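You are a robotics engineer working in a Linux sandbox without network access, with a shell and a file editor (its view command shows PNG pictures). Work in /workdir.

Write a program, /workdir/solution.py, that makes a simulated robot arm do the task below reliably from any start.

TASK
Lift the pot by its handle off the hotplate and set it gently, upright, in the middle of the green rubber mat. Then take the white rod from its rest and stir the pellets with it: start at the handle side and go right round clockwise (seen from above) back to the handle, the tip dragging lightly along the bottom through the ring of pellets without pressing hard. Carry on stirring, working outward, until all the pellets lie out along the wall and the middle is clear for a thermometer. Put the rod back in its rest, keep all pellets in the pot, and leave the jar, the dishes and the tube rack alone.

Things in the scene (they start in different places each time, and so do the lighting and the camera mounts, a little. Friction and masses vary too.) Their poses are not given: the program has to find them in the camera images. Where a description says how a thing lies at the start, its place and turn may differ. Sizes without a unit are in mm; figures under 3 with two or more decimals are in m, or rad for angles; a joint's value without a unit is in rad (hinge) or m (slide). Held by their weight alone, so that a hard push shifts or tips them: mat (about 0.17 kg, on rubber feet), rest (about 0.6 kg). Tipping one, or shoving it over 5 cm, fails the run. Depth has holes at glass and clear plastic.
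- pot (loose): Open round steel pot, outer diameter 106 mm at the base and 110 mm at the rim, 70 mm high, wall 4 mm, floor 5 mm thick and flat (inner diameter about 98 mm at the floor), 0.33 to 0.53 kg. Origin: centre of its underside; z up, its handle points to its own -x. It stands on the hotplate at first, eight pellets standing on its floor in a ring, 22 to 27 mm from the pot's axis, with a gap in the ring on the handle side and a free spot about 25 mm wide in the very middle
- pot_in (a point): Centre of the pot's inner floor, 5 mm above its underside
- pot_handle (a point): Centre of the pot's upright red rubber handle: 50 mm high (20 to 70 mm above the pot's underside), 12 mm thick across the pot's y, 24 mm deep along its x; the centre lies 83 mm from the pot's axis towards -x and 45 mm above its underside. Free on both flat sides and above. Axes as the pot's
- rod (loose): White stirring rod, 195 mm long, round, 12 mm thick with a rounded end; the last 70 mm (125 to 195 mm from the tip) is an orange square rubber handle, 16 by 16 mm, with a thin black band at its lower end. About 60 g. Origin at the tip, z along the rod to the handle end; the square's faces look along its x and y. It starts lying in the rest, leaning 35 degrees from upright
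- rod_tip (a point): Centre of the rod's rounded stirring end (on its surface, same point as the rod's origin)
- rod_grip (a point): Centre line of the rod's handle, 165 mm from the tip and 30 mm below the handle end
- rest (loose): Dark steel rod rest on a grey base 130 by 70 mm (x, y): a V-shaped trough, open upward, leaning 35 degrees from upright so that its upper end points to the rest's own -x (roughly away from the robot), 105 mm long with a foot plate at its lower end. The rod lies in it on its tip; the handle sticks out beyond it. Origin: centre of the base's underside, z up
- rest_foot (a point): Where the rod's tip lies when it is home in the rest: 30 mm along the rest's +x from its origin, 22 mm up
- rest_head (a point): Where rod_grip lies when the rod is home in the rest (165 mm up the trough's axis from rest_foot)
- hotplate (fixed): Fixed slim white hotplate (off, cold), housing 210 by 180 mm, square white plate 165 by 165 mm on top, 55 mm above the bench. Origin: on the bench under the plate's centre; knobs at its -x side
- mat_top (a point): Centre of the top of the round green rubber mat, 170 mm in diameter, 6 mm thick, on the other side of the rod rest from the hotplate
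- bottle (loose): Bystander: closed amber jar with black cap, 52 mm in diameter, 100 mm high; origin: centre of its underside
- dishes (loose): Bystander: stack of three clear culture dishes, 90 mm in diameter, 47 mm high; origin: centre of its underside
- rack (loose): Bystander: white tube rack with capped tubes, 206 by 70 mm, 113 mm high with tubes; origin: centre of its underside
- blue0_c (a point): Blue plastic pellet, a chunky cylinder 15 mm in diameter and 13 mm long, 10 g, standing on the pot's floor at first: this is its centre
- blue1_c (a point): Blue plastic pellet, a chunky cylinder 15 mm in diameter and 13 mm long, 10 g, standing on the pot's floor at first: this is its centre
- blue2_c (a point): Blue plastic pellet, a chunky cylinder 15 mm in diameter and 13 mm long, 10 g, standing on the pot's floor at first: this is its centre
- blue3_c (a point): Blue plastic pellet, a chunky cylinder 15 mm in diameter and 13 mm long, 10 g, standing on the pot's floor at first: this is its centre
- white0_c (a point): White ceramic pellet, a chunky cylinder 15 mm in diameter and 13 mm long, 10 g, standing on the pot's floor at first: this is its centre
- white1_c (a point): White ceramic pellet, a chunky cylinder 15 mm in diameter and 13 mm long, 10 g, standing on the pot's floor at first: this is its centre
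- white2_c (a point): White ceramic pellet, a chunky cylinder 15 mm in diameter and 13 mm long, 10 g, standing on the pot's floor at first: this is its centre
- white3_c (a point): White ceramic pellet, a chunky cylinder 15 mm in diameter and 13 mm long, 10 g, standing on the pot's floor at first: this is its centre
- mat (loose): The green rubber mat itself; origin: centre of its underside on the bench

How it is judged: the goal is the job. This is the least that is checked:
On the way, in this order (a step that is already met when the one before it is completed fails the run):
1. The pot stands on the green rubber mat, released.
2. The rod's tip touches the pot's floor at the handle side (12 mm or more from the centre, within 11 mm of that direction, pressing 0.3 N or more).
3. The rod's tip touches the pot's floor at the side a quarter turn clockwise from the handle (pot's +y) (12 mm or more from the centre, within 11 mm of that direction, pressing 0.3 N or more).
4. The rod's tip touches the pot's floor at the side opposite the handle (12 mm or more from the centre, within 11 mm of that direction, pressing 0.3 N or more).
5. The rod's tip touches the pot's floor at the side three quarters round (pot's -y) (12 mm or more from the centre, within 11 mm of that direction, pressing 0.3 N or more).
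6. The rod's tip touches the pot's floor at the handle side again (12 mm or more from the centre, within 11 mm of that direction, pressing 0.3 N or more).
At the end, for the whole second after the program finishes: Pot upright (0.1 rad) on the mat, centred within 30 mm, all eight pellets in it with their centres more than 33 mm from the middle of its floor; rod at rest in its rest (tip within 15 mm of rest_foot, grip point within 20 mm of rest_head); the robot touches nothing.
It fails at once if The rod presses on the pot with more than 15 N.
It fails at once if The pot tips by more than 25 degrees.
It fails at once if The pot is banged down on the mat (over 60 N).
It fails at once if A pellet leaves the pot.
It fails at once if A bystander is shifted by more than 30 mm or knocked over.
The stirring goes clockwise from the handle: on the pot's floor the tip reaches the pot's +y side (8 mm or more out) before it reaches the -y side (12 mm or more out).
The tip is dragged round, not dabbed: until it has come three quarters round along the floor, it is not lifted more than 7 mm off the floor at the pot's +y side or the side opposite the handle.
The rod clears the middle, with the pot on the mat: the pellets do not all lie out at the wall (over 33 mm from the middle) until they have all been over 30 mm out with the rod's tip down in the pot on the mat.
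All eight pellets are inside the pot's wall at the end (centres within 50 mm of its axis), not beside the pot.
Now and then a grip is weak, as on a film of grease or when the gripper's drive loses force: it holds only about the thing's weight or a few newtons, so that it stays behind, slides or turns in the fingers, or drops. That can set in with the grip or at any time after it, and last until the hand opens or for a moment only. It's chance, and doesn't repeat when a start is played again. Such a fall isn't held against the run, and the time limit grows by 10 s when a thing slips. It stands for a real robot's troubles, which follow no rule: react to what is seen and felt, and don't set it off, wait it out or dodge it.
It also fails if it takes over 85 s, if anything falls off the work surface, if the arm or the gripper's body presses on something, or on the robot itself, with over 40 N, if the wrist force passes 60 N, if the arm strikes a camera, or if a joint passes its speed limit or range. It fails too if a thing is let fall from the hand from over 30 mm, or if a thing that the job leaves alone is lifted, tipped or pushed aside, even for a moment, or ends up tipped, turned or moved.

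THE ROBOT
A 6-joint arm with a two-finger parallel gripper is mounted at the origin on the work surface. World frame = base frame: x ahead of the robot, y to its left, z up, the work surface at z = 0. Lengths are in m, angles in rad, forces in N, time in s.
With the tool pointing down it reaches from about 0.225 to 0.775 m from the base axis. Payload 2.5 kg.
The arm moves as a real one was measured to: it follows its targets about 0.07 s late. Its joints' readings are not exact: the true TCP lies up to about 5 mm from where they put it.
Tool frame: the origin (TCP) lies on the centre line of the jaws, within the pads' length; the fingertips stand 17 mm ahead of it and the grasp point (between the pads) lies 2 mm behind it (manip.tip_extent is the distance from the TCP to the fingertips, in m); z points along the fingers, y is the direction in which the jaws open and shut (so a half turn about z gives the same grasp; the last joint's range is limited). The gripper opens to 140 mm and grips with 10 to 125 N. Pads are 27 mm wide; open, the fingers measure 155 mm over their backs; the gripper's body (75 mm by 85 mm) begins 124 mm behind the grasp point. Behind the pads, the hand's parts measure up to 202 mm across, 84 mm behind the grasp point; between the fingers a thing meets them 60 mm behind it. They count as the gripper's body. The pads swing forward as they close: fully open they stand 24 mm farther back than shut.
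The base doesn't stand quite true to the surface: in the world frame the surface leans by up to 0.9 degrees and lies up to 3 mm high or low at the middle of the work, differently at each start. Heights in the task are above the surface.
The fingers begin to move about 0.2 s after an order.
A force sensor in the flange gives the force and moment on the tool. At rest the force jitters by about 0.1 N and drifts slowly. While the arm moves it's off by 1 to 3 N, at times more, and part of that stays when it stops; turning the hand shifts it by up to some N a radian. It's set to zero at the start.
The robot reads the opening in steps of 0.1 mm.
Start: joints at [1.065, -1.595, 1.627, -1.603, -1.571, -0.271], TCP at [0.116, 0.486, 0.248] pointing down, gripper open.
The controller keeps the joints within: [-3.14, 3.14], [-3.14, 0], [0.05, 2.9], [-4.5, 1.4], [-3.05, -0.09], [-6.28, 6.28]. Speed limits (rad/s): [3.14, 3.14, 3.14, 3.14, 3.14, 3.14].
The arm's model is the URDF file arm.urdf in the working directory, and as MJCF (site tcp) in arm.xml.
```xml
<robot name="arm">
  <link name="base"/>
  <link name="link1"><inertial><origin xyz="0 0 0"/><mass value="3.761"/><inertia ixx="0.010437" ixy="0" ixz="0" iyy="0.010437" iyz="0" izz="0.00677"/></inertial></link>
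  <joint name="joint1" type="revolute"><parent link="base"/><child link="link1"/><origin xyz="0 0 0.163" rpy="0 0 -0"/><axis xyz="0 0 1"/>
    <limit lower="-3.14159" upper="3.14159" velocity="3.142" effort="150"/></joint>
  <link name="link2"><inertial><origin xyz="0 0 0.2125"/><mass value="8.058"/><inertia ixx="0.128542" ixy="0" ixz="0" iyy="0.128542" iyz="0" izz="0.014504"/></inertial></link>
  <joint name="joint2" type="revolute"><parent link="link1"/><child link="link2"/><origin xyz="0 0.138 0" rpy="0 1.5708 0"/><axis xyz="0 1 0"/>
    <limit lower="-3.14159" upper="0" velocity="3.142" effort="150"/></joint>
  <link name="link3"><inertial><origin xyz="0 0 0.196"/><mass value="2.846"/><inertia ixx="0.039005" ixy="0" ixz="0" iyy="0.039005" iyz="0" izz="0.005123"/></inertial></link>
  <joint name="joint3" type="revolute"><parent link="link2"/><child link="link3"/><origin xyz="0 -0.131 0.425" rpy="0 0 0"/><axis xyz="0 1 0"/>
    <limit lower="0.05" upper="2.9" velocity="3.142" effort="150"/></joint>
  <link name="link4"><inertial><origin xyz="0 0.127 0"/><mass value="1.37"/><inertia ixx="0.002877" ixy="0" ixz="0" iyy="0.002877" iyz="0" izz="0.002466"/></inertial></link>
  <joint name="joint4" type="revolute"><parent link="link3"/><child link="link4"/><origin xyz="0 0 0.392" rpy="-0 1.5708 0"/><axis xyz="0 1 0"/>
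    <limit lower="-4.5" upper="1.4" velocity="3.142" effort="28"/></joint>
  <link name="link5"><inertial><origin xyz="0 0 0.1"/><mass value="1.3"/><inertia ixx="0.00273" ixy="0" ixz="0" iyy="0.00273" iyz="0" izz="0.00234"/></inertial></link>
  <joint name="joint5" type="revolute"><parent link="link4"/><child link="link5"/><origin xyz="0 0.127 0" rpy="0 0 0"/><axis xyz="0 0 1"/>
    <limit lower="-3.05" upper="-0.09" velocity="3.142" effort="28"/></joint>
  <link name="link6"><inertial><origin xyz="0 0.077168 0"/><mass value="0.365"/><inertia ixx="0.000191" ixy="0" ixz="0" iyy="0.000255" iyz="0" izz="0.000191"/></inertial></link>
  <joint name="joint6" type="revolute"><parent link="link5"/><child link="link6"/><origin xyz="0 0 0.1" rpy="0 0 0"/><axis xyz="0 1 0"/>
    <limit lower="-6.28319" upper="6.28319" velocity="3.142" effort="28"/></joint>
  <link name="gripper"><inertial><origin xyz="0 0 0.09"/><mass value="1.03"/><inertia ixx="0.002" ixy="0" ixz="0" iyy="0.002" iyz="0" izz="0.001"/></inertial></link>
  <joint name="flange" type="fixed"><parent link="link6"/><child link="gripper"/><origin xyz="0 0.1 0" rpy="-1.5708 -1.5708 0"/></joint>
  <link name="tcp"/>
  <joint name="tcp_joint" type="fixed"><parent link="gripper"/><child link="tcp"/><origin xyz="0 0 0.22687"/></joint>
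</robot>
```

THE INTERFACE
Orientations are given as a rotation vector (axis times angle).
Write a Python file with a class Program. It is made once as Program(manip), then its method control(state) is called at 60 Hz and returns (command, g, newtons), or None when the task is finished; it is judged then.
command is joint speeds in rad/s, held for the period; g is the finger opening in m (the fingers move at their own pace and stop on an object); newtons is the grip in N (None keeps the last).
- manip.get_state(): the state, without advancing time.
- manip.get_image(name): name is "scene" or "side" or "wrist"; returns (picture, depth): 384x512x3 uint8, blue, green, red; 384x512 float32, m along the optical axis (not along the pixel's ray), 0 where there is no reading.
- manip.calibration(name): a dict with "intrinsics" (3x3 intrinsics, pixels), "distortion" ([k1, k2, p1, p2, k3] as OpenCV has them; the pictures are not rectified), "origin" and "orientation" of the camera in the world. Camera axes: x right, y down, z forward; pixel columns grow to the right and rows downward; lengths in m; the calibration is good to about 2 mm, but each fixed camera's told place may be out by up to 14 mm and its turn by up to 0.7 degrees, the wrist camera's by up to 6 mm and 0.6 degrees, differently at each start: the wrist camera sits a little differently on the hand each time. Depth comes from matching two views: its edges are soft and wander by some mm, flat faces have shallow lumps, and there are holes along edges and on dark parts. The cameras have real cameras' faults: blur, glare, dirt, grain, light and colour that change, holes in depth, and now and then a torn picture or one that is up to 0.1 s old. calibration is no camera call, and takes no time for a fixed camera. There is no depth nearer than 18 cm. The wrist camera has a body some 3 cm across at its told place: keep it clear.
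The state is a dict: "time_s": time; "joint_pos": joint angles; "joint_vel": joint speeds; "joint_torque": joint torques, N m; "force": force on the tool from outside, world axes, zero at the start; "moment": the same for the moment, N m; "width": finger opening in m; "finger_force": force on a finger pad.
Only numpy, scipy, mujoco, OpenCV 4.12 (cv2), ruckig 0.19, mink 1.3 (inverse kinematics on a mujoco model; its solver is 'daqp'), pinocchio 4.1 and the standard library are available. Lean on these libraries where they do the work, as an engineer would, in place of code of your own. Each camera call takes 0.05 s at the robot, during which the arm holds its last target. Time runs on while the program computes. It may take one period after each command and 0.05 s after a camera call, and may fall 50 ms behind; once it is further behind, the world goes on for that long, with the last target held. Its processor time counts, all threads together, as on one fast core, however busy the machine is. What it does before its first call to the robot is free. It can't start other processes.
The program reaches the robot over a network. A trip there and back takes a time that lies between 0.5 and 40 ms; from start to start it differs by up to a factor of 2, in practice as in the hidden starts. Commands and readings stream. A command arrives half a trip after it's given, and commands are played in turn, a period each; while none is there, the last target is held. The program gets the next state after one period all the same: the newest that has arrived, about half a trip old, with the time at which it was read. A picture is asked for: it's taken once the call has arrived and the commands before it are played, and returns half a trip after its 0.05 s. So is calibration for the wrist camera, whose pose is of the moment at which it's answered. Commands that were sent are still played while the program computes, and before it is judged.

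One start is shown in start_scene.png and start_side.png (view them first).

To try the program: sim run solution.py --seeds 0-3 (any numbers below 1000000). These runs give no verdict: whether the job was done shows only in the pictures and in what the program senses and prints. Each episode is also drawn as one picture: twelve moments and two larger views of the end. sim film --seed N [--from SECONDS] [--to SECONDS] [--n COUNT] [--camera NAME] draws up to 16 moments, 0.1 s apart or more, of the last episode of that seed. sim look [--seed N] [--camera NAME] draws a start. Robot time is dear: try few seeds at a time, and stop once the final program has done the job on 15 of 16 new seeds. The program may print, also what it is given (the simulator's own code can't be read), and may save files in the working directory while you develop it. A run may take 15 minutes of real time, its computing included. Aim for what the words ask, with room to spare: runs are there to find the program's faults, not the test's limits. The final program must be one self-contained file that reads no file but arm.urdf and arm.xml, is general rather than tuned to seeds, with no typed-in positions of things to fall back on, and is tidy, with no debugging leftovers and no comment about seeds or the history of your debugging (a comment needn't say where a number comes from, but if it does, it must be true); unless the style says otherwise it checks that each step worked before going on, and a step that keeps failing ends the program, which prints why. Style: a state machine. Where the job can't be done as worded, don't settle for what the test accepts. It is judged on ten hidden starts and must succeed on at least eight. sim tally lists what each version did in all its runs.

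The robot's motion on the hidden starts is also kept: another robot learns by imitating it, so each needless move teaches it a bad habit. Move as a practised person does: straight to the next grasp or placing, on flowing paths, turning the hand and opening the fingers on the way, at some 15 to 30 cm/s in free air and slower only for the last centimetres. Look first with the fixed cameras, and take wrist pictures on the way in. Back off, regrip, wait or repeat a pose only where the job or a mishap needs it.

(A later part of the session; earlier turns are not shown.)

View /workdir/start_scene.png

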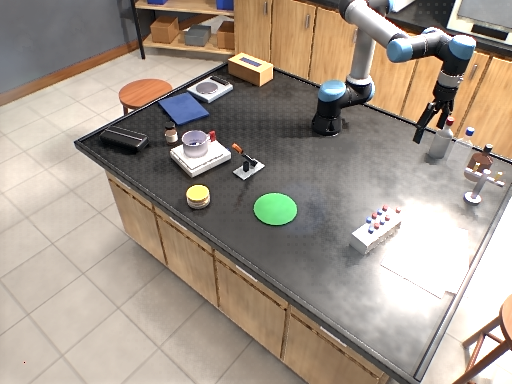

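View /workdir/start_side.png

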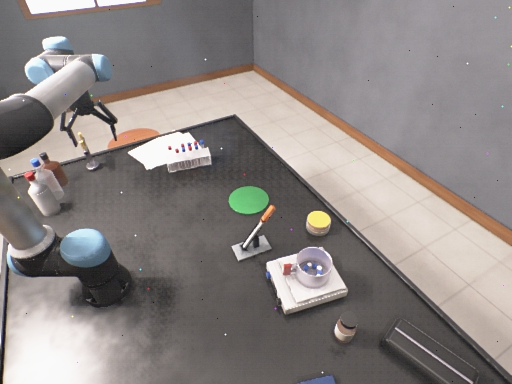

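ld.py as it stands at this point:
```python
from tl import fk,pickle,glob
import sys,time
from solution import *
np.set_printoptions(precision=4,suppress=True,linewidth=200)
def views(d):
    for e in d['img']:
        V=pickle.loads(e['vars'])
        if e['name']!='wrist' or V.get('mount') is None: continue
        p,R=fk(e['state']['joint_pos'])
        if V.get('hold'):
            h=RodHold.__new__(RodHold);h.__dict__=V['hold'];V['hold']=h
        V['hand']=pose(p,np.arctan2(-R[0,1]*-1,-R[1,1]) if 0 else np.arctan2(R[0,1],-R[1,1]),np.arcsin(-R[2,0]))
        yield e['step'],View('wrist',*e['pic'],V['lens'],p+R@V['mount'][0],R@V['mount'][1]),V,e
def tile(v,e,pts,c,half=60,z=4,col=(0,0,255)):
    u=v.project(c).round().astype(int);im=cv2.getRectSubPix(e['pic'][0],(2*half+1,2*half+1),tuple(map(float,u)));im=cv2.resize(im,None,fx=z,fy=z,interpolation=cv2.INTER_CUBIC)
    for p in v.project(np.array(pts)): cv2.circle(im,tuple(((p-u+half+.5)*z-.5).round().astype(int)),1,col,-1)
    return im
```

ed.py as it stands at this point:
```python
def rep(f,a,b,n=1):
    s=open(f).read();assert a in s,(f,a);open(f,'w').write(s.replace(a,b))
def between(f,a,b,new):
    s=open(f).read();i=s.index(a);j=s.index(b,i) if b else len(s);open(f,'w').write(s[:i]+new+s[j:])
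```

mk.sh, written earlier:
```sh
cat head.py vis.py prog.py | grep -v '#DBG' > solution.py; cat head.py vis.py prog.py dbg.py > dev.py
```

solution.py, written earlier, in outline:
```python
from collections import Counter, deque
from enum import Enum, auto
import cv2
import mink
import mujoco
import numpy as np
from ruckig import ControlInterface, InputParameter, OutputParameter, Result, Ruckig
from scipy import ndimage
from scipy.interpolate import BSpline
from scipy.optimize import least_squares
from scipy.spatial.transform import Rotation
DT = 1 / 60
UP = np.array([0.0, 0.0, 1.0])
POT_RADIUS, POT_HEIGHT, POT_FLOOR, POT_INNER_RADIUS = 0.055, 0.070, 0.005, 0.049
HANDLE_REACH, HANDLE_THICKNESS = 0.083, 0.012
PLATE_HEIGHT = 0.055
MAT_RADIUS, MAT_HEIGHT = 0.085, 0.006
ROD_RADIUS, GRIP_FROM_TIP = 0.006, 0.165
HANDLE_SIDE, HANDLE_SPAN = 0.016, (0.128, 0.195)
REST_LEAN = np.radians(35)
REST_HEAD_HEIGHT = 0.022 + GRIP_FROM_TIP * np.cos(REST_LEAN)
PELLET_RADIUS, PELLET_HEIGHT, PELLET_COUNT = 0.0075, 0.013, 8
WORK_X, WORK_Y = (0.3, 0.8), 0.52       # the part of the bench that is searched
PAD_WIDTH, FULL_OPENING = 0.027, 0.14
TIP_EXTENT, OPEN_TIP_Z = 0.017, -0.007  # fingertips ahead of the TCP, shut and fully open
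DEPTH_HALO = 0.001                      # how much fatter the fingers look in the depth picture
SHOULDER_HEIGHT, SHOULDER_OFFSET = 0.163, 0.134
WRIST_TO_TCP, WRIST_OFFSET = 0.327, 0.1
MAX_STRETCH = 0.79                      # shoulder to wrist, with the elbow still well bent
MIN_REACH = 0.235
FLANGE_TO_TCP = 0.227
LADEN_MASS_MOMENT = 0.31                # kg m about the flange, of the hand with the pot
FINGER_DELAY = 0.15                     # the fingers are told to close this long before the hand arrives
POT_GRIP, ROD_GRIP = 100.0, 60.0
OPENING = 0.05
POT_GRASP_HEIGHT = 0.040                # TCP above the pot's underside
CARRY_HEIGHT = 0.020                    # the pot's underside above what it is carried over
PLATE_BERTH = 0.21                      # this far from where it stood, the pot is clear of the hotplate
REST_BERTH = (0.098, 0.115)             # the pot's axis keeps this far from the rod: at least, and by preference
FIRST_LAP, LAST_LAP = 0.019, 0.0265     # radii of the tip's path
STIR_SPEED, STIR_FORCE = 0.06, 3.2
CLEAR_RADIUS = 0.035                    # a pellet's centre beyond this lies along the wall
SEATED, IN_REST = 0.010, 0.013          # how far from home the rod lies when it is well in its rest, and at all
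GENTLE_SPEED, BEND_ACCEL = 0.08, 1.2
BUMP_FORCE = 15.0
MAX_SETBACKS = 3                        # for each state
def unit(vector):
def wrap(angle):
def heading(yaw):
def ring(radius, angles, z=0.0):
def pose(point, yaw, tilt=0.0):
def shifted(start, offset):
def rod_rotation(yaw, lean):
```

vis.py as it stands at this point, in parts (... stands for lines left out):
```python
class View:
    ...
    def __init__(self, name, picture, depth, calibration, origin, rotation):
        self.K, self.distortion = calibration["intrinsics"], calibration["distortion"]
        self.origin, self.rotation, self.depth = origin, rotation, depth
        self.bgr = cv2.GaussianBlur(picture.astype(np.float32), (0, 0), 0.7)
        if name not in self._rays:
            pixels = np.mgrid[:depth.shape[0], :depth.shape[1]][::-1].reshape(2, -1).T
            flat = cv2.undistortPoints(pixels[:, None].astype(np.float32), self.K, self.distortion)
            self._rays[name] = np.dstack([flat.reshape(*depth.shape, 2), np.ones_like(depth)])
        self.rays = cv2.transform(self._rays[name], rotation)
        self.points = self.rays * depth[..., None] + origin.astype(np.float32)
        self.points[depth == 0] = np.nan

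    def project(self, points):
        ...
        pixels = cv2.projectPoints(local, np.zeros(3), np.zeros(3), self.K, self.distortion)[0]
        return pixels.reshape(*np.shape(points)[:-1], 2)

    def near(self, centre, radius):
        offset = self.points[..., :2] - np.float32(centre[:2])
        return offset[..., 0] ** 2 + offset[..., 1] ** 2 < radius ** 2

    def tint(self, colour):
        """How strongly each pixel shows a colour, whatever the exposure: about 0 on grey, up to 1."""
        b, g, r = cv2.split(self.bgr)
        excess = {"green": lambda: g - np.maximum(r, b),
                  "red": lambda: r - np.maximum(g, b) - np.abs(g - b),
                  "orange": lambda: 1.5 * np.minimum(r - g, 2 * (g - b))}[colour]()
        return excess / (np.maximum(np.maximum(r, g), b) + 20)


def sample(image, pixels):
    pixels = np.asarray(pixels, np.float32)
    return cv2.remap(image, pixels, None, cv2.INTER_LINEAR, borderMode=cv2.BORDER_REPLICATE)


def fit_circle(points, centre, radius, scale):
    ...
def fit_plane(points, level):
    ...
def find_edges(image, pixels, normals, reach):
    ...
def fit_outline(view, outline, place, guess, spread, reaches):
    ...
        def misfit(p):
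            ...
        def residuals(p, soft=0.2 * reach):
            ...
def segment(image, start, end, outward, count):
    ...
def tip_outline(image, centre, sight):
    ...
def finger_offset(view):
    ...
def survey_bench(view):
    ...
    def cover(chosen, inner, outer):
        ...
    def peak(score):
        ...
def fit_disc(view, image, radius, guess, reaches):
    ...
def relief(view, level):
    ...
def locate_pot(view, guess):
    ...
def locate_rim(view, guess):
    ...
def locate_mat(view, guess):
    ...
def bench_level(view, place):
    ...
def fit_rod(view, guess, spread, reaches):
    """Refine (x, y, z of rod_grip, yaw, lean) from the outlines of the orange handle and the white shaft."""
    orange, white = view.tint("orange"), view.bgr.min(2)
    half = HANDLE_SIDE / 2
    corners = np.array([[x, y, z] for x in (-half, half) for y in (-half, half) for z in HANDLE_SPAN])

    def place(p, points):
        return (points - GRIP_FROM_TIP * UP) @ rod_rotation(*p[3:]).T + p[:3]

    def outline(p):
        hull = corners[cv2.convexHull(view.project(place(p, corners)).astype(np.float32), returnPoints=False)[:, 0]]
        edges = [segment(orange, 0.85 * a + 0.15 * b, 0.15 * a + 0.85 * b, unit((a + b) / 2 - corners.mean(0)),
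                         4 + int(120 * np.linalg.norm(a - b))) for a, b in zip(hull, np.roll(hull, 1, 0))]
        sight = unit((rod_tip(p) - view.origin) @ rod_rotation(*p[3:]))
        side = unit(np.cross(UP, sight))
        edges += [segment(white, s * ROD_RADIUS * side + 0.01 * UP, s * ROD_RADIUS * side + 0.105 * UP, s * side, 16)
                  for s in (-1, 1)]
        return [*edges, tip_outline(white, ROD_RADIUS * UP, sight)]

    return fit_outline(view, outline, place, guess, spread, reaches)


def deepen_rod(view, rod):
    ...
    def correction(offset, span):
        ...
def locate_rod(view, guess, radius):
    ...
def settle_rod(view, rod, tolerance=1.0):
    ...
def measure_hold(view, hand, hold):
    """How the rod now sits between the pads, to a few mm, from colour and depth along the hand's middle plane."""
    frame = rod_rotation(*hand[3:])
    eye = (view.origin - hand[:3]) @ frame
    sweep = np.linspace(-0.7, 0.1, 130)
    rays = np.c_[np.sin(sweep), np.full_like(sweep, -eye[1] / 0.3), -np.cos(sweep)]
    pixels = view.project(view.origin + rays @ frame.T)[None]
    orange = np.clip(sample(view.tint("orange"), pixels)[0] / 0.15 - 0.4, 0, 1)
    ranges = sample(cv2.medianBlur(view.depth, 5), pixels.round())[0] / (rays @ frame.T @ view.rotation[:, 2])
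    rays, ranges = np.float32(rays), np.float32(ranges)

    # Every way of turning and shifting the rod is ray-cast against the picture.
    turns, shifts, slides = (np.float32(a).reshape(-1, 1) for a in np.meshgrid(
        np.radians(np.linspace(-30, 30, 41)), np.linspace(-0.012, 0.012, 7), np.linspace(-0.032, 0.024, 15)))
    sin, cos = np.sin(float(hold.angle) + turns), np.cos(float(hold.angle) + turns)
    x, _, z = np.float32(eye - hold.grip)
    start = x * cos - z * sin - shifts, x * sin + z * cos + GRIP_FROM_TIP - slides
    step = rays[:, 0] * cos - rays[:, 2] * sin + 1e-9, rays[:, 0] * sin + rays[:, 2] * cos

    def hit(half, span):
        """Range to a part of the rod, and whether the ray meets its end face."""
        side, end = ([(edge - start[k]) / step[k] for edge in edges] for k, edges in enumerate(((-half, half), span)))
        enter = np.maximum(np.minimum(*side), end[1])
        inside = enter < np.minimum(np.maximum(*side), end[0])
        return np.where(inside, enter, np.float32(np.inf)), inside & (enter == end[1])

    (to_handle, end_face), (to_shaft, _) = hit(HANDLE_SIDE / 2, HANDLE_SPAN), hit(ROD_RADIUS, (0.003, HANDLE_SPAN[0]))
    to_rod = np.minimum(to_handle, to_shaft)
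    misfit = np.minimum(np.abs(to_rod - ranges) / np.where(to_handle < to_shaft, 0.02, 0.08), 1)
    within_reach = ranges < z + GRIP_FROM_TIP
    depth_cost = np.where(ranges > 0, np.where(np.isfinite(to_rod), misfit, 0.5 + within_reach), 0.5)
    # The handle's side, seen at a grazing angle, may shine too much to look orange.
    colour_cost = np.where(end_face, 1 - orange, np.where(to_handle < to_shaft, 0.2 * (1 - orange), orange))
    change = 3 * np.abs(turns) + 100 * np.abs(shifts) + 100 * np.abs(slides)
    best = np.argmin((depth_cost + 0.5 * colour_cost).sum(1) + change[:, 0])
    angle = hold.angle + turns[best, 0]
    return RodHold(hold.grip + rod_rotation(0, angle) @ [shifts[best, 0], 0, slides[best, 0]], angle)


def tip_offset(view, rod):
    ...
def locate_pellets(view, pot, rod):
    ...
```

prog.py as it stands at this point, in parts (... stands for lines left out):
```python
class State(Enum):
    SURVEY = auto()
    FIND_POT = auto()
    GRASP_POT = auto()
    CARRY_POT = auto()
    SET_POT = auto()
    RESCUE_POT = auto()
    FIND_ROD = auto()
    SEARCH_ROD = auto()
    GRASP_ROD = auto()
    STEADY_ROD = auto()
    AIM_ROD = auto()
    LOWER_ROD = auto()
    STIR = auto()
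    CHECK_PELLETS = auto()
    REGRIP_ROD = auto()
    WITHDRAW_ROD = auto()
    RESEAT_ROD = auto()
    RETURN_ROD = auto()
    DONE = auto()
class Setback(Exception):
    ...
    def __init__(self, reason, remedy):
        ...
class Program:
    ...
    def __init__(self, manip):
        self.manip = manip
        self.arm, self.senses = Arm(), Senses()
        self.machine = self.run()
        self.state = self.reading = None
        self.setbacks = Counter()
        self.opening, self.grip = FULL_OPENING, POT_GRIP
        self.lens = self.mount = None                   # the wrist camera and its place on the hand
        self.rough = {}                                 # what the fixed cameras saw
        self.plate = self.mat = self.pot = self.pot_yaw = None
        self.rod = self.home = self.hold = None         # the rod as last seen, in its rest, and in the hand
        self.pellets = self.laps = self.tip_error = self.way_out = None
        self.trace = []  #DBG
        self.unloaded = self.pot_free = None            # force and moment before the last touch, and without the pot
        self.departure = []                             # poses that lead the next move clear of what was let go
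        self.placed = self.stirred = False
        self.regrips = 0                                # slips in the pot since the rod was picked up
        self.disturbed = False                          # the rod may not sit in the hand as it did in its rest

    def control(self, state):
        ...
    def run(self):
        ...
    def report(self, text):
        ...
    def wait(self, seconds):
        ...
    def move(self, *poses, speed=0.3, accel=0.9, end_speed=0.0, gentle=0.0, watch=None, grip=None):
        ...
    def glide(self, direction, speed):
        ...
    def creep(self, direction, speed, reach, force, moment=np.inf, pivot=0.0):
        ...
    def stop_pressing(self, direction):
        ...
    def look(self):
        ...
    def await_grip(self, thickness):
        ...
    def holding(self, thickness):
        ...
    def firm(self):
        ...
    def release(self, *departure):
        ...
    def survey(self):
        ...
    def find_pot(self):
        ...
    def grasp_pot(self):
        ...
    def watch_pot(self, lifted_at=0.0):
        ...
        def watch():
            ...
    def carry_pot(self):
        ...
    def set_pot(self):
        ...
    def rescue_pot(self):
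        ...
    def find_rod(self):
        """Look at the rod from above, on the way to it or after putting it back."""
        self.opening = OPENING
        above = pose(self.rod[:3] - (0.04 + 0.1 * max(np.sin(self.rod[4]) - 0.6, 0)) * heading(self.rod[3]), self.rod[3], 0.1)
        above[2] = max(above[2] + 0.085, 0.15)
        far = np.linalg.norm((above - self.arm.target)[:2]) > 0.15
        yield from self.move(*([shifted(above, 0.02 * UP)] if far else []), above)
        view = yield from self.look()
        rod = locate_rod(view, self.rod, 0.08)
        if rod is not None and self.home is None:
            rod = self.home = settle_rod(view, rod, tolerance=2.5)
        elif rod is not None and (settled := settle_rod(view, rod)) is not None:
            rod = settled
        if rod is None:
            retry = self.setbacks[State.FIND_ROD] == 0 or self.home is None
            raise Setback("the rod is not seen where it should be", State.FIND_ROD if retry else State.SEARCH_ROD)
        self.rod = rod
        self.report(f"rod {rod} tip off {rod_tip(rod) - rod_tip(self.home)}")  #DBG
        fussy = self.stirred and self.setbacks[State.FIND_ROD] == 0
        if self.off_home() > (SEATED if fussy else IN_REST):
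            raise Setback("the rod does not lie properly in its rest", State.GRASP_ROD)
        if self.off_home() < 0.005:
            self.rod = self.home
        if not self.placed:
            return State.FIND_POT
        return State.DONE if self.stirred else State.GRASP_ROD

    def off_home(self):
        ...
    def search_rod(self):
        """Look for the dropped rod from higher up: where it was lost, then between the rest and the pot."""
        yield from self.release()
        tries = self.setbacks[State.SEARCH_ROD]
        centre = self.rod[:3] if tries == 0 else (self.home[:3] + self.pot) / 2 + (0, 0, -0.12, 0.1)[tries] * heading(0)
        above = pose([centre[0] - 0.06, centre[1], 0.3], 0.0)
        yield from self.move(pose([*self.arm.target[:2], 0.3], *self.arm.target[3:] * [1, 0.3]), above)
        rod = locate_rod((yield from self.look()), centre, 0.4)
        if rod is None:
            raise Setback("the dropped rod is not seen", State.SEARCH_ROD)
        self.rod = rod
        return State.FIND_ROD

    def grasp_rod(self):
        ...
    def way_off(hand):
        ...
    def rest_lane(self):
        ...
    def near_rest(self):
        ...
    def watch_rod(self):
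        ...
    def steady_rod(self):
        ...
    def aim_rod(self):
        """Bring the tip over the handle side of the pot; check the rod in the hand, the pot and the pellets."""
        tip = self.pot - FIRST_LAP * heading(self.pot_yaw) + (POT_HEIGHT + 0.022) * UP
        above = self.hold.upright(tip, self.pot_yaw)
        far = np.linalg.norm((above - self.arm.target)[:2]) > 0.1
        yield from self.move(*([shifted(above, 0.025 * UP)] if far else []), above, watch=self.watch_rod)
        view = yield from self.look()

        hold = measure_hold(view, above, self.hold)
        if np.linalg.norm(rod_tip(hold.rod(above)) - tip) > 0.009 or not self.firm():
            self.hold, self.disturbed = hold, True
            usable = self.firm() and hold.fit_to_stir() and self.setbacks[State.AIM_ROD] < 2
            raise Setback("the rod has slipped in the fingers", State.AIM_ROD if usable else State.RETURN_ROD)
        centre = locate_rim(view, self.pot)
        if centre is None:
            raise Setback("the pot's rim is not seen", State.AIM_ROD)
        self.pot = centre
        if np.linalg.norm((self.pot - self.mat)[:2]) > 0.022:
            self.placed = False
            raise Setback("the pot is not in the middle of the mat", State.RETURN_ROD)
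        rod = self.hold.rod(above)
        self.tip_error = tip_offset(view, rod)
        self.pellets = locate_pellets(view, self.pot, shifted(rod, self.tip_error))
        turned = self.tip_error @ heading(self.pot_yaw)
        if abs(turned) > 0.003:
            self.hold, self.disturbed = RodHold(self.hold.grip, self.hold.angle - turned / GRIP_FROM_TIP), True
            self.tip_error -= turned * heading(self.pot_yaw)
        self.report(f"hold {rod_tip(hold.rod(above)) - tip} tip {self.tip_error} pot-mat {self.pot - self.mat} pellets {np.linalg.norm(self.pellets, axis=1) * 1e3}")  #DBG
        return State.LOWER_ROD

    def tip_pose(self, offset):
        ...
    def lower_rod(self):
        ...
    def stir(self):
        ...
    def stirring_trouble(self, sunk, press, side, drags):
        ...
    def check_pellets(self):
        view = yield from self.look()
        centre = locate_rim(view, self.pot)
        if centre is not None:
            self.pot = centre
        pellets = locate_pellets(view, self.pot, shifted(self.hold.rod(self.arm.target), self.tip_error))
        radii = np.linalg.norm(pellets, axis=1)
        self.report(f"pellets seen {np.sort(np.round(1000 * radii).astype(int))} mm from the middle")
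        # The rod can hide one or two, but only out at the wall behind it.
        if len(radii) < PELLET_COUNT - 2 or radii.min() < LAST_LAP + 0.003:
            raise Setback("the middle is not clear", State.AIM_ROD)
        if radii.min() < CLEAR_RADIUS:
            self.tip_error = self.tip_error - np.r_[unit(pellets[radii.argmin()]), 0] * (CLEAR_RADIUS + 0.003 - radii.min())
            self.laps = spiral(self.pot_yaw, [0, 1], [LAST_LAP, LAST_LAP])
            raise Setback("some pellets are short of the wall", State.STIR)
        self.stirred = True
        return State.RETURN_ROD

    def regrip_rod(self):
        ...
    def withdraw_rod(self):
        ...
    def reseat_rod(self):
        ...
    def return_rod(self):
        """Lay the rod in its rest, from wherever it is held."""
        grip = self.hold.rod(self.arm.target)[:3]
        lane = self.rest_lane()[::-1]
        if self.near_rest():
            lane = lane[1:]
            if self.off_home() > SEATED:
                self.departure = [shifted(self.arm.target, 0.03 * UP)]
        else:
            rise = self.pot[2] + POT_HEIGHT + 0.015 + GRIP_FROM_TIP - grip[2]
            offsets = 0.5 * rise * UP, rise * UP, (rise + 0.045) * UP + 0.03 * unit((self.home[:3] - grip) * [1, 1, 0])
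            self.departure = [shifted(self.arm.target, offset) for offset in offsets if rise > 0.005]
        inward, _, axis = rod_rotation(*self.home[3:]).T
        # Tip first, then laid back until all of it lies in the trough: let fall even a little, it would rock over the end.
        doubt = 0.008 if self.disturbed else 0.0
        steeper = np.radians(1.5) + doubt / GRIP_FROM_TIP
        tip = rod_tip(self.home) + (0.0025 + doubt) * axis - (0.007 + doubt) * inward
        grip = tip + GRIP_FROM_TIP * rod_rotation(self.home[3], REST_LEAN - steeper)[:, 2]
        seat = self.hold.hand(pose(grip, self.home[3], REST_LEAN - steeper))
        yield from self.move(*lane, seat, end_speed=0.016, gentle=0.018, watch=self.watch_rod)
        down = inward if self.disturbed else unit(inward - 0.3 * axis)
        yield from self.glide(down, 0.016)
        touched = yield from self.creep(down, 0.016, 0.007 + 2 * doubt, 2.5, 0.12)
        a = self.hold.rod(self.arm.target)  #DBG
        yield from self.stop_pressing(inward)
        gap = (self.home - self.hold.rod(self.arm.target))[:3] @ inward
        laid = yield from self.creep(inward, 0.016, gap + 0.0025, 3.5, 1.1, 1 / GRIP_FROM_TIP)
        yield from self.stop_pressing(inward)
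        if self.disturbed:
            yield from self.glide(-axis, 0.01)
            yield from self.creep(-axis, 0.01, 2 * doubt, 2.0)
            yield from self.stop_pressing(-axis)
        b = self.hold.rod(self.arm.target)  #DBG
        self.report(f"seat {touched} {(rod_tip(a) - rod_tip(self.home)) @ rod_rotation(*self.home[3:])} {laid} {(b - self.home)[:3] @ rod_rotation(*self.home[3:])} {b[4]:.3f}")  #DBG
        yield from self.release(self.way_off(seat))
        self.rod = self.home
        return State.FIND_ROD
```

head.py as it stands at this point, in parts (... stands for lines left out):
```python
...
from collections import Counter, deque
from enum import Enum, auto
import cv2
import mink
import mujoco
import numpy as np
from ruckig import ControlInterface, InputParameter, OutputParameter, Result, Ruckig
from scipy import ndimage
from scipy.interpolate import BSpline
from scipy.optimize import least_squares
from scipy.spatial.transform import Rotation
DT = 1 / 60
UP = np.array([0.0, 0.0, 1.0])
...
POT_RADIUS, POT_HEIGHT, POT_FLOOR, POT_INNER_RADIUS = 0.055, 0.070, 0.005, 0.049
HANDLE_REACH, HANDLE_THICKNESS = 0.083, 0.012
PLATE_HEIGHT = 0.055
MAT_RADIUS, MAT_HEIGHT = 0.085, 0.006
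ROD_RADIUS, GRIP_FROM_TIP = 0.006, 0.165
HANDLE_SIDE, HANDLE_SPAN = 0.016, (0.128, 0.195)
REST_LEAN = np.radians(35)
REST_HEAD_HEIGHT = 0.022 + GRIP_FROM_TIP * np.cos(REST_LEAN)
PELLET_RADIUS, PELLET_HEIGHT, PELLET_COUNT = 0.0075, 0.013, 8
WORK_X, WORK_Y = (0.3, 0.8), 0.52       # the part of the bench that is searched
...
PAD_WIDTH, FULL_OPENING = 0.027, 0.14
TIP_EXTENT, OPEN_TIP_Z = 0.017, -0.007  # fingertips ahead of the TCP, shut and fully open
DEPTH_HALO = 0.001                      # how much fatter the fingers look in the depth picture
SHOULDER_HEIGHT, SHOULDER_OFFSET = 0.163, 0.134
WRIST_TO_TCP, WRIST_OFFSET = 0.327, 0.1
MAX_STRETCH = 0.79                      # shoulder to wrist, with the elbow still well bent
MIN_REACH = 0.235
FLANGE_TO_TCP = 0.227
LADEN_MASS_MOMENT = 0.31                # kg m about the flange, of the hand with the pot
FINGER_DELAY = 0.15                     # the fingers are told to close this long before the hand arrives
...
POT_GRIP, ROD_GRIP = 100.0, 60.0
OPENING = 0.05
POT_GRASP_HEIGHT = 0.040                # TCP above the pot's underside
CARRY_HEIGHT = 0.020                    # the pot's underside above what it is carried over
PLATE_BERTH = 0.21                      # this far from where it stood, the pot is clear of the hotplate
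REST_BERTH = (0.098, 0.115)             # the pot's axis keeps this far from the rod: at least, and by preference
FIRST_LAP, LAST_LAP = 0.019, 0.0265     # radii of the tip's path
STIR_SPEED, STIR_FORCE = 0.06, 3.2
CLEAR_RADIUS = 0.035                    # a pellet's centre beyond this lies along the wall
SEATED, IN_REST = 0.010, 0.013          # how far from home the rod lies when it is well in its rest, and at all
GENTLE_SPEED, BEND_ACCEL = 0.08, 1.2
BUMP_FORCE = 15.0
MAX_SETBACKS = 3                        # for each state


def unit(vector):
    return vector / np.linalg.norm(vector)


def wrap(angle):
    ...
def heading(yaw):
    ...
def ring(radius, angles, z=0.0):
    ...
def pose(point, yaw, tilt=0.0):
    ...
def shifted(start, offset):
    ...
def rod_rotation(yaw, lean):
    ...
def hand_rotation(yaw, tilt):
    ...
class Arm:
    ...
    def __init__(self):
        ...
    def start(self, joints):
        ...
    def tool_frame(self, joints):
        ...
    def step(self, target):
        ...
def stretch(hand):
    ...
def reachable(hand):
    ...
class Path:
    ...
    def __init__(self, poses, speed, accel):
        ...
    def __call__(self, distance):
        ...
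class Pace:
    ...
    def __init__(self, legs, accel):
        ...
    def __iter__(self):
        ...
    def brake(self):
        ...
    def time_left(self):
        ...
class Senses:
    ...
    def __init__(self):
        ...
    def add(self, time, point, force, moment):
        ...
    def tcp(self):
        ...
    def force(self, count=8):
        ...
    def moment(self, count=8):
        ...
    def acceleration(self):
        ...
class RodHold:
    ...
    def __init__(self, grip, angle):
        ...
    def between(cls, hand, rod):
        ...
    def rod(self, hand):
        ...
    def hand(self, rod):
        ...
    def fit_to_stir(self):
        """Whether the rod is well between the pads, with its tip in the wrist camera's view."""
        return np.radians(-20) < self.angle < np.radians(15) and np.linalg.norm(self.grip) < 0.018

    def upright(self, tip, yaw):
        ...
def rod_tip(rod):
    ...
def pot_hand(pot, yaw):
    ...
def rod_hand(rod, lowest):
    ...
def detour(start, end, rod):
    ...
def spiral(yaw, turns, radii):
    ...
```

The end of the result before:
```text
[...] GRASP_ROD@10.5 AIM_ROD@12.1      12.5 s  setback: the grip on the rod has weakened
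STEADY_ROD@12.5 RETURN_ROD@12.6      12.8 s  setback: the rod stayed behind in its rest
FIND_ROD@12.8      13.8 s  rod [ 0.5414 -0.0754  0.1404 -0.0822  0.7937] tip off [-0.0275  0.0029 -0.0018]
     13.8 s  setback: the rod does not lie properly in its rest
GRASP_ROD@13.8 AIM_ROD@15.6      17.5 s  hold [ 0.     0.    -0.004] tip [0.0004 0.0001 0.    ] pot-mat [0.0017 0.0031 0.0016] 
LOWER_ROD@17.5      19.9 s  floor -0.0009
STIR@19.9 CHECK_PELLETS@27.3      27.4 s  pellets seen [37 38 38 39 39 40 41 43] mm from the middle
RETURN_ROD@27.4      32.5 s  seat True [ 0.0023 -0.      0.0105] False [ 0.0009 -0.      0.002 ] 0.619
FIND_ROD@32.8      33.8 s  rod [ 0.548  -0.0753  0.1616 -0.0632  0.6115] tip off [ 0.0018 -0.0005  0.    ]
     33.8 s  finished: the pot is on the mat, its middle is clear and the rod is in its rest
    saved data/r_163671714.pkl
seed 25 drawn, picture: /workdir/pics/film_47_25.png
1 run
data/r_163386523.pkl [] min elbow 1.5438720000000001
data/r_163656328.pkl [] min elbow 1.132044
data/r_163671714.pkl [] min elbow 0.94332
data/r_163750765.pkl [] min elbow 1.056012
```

```bash
cd /workdir; cat > a20.py <<'E'
from ld import *
import solution
fo=solution.fit_outline
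def spy(*a):
    r=fo(*a);print('  fit',r);return r
solution.fit_outline=spy
T=[]
d=pickle.load(open('data/r_163386523.pkl','rb'))
step,v,V,e=list(views(d))[-1];print(V['rod'],locate_rod(v,V['rod'],.08));T.append(tile(v,e,[V['rod'][:3]],V['rod'][:3]-.03*UP,56,4))
T.append(tile(v,{'pic':[cv2.cvtColor(np.clip(v.tint('orange')*500,0,255).astype(np.uint8),cv2.COLOR_GRAY2BGR)]},[V['rod'][:3]],V['rod'][:3]-.03*UP,56,4))
d=pickle.load(open('data/r_163750765.pkl','rb'))
for step,v,V,e in views(d):
    if step in('AIM_ROD','RESEAT_ROD'):
        r=V['hold'].rod(V['hand']);h=measure_hold(v,V['hand'],V['hold']);print(step,V['hold'].__dict__,h.__dict__)
        T.append(tile(v,e,[rod_tip(r),rod_tip(h.rod(V['hand']))],r[:3]-.04*UP,56,4))
cv2.imwrite('m2.png',np.hstack(T))
E
python a20.py; python pl.py data/r_163750765.pkl 11 32; python -c "
import cv2,numpy as np
a=cv2.imread('m2.png');b=cv2.imread('m.png');cv2.imwrite('m.png',np.vstack([a[:,:1800],b[:170],b[510:]]))"
```

View /workdir/m.png

```text
  fit (array([0.5122, 0.0924, 0.1376, 0.1286, 0.5382]), np.float64(0.813953488372093))
  fit (array([0.5084, 0.0924, 0.1203, 0.1313, 0.5543]), np.float64(0.8837209302325582))
  fit (array([0.5092, 0.0923, 0.1238, 0.1312, 0.5507]), np.float64(0.8837209302325582))
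[0.5295 0.0954 0.1533 0.     0.6109] [0.5092 0.0923 0.1238 0.1312 0.5507]
AIM_ROD {'grip': array([0., 0., 0.]), 'angle': np.float64(0.05235987755982985)} {'grip': array([ 0.0111,  0.    , -0.0166]), 'angle': np.float64(0.05235987755982985)}
AIM_ROD {'grip': array([0., 0., 0.]), 'angle': np.float64(0.05235987755982985)} {'grip': array([-0.0004,  0.    , -0.004 ]), 'angle': np.float64(0.10471975657670607)}
```

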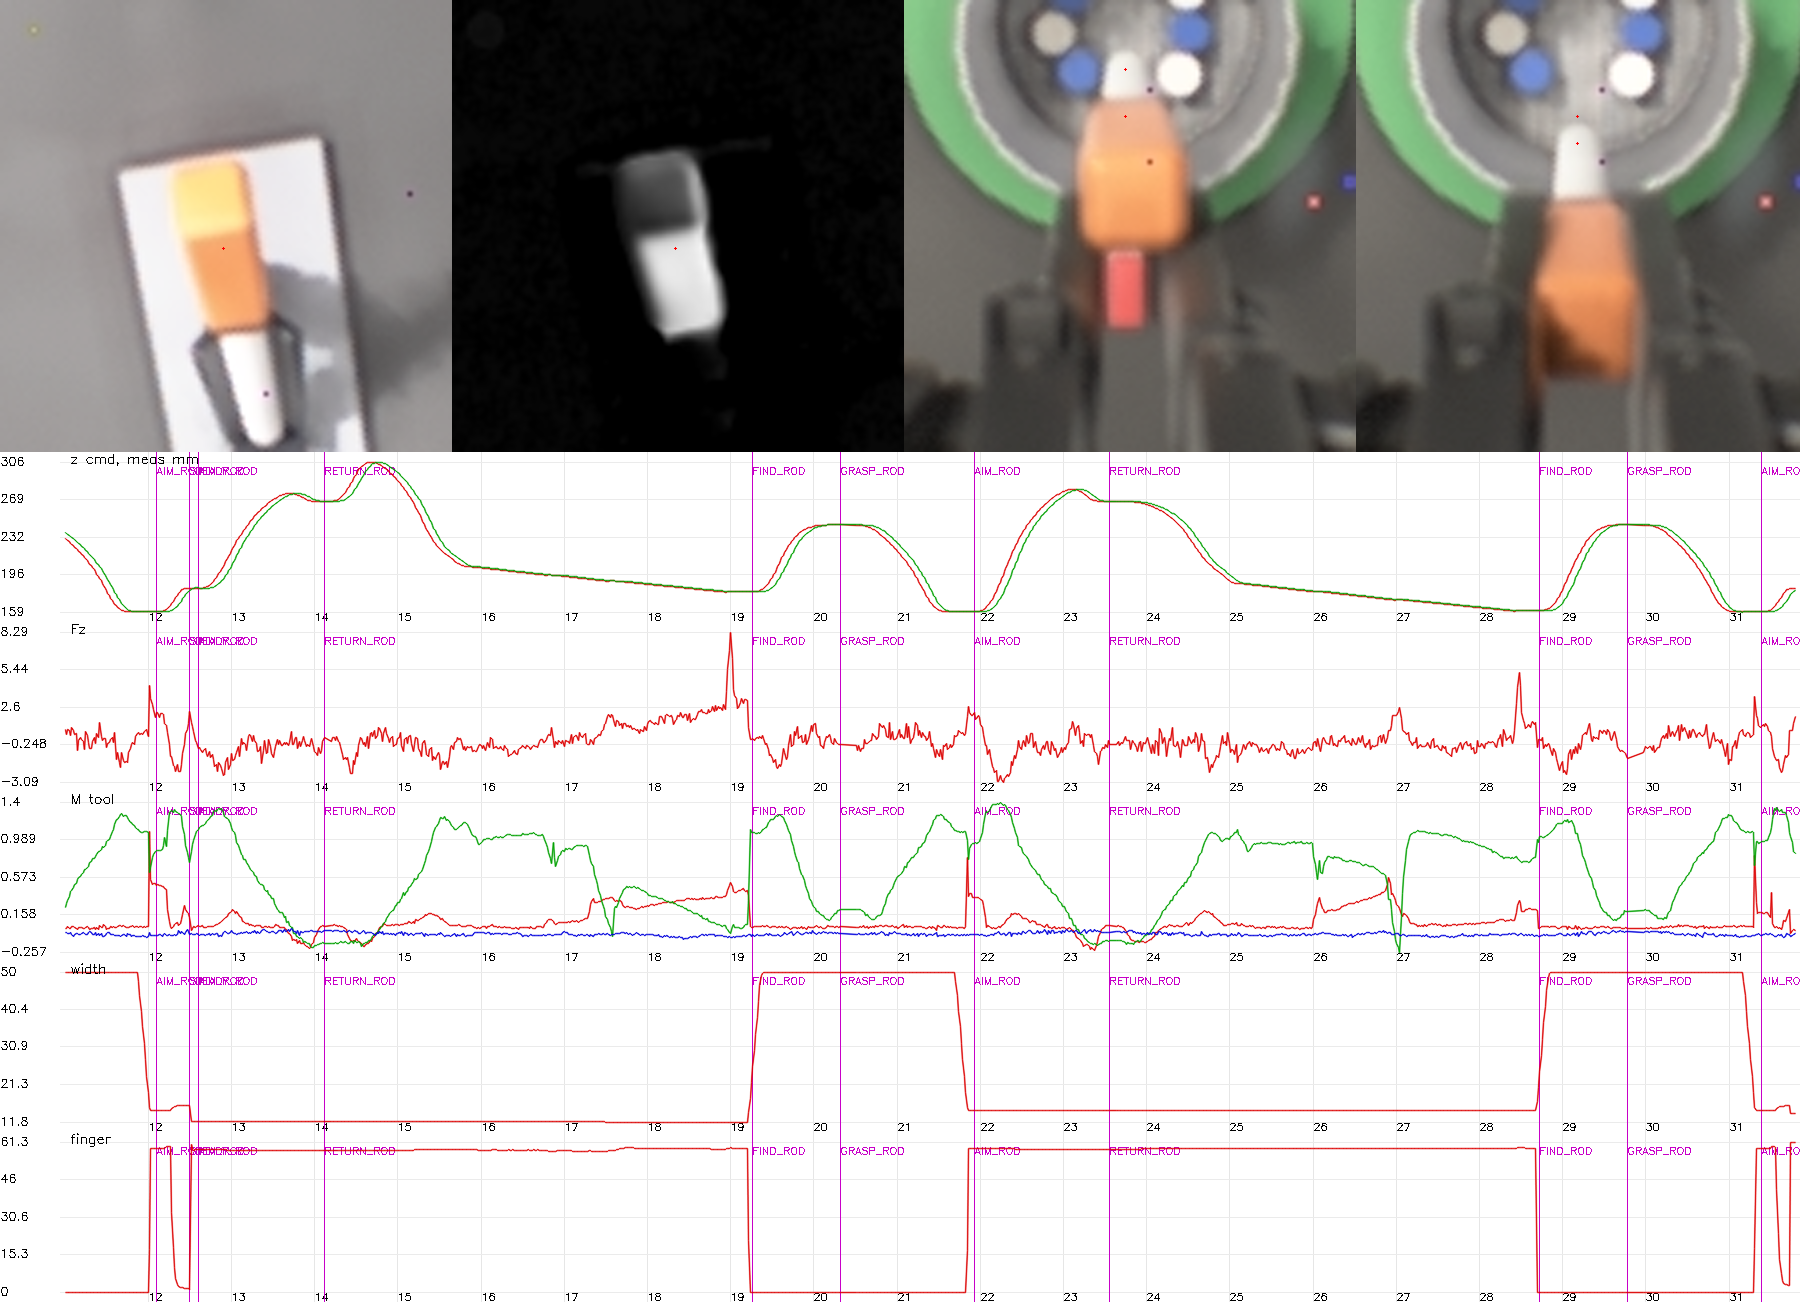

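```bash
cd /workdir; python - <<'E'
from ed import *
between('vis.py','        excess = {"green"','def sample','''        top = np.maximum(np.maximum(r, g), b) + 20
        if colour == "green":
            return (g - np.maximum(r, b)) / top
        if colour == "red":
            return (r - np.maximum(g, b) - np.abs(g - b)) / top
        if colour == "orange":
            return 1.5 * np.minimum(r - g, 2 * (g - b)) / top
        # "warm": orange, together with the yellow that it turns to when overexposed
        return np.minimum(r - b, 3 * (g - b)) / top * np.clip(0.4 + 5 * (r - g) / top, 0, 1)


''')
rep('vis.py','orange, white = view.tint("orange"), view.bgr.min(2)','orange, white = view.tint("warm"), view.bgr.min(2)')
rep('vis.py','sample(view.tint("orange"), pixels)[0] / 0.15 - 0.4','sample(view.tint("warm"), pixels)[0] / 0.18 - 0.5')
rep('vis.py','''    def tint(self, colour):
        """How strongly each pixel shows a colour, whatever the exposure: about 0 on grey, up to 1."""
''','''    def tint(self, colour):
        """How strongly each pixel shows a colour, whatever the exposure: about 0 on grey, up to 1."""
        if colour not in self.tints:
            self.tints[colour] = self.measure_tint(colour)
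        return self.tints[colour]

    def measure_tint(self, colour):
''')
rep('vis.py','        if name not in self._rays:','        self.tints = {}\n        if name not in self._rays:')
rep('prog.py','tolerance=2.5','tolerance=6')
rep('prog.py','''        above[2] = max(above[2] + 0.085, 0.15)
''','''        above[2] = max(above[2] + 0.085, 0.15)
        above = shifted(above, misses * (0.015 * UP + 0.03 * heading(self.rod[3] + 2.0 * misses)))
''')
rep('prog.py','''after putting it back."""
''','''after putting it back."""
        misses, self.misses = self.misses, 0
''')
rep('prog.py','''            retry = self.setbacks[State.FIND_ROD] == 0 or self.home is None
''','''            retry = misses == 0 or self.home is None
            self.misses = misses + 1 if retry else 0
''')
rep('prog.py','''        self.regrips = 0    ''','''        self.misses = 0                                 # looks in a row that did not show the rod
        self.regrips = 0    ''')
rep('prog.py','''        if self.off_home() < 0.005:
            self.rod = self.home
''','''        if self.off_home() < 0.006:
            self.home = self.rod
''')
rep('prog.py','(0, 0, -0.12, 0.1)[tries]','(0.1, 0, -0.12)[tries % 3]')
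between('prog.py','        if np.linalg.norm(rod_tip(hold.rod(above)) - tip) > 0.009','        centre = locate_rim','''        if np.linalg.norm(rod_tip(hold.rod(above)) - tip) > 0.0075:
            self.hold, self.disturbed = hold, True
            if not hold.fit_to_stir():
                raise Setback("the rod has slipped too far in the fingers", State.RETURN_ROD)
''')
rep('prog.py','doubt = 0.008 if self.disturbed else 0.0','doubt = 0.007 if self.disturbed else 0.0')
rep('head.py','MAX_SETBACKS = 3 ','MAX_SETBACKS = 4 ')
rep('head.py','np.linalg.norm(self.grip) < 0.018','abs(self.grip[0]) < 0.01 and abs(self.grip[2]) < 0.018')
E
sh mk.sh; cat > a21.py <<'E'
from ld import *
for f in sorted(glob.glob('data/r_*')+glob.glob('old/r_1[56]*')):
    d=pickle.load(open(f,'rb'));o=[]
    for step,v,V,e in views(d):
        if step=='FIND_ROD':
            r=locate_rod(v,V['rod'],.08)
            if r is None: o.append('NONE');continue
            if V['home'] is None:
                h=settle_rod(v,r,6);o.append('NOSETTLE' if h is None else 'first dz%.0f dl%.2f s%.2f'%((r-h)[2]*1e3,(r-h)[4],fit_rod(v,h,[1e-4]*5,(3,))[1]))
            else:
                s=settle_rod(v,r);r=r if s is None else s;h=V['home'];o.append(('F' if s is None else 'S')+'%.0f/%.0f'%(np.linalg.norm((r-h)[:3])*1e3,np.linalg.norm(rod_tip(r)-rod_tip(h))*1e3))
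        if step=='AIM_ROD':
            h=measure_hold(v,V['hand'],V['hold']);o.append('h%.0f'%(np.linalg.norm(rod_tip(h.rod(V['hand']))-rod_tip(V['hold'].rod(V['hand'])))*1e3))
    print(f,*o)
E
python a21.py; python pl.py data/r_163656328.pkl 4 9.5
```

View /workdir/m.png

```text
data/r_163386523.pkl first dz3 dl-0.00 s0.98 first dz4 dl-0.01 s0.98 first dz4 dl-0.01 s0.97 first dz3 dl-0.01 s0.97
data/r_163656328.pkl first dz1 dl0.05 s0.97 h0 S2/2
data/r_163671714.pkl first dz-3 dl-0.00 s0.88 F22/28 h0 S2/2
data/r_163750765.pkl first dz1 dl0.06 s0.84 h20 S4/4 h10 S3/3
old/r_151577503.pkl first dz-2 dl0.01 s0.95 h6 h6 F22/29
old/r_154164505.pkl first dz-0 dl-0.00 s0.80 h4 S4/4
old/r_154172778.pkl first dz-1 dl0.00 s0.99 h0 S3/3
old/r_154203543.pkl first dz-0 dl0.01 s0.88 h4 S5/5
old/r_154269725.pkl first dz-0 dl-0.00 s0.93 h0 S3/3
old/r_155253589.pkl first dz-1 dl0.01 s0.87 h0 S1/1
old/r_155264089.pkl first dz3 dl-0.01 s0.95 h0 S1/1
old/r_155264767.pkl first dz3 dl-0.01 s0.97 h4 S1/1
old/r_155331330.pkl first dz-4 dl-0.00 s0.93 h0 S5/5
old/r_156402742.pkl first dz1 dl-0.00 s0.95 F292/247 F292/246
old/r_157146395.pkl first dz-0 dl0.00 s0.93 h0 F21/27 h23 F21/27 h21 F21/27 h18 S1/1 h4 S1/1
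old/r_158001123.pkl first dz2 dl-0.01 s0.86 h4 h4 h4 h4
old/r_159349846.pkl first dz4 dl-0.01 s0.94 h0
old/r_159514707.pkl first dz2 dl-0.00 s0.93 h0 S1/1 h6 S1/2
old/r_159584385.pkl first dz0 dl-0.02 s0.91 h0 F176/98 F21/27 F22/28 F22/28
old/r_159704320.pkl first dz0 dl0.00 s0.94 F212/90 F21/28 h4 NONE
old/r_160916441.pkl first dz2 dl-0.01 s0.86 h0 F318/416 S1/1 h4 S1/0
old/r_160934860.pkl first dz-0 dl0.00 s0.95 F202/54 S1/1 h9 S1/2
old/r_161015437.pkl first dz0 dl-0.02 s0.92 h6 F182/101 F182/98 S1/1
old/r_162042573.pkl first dz1 dl-0.00 s0.92 h0 S1/0
old/r_162101696.pkl first dz0 dl-0.00 s0.98 S1/1 h4 S2/2
old/r_162137792.pkl first dz-0 dl-0.02 s0.90 h0 F154/106 S1/0 h0 S1/0
old/r_162239769.pkl first dz-1 dl0.06 s0.87 h6 S1/1 F21/30 F20/30 F21/30
```

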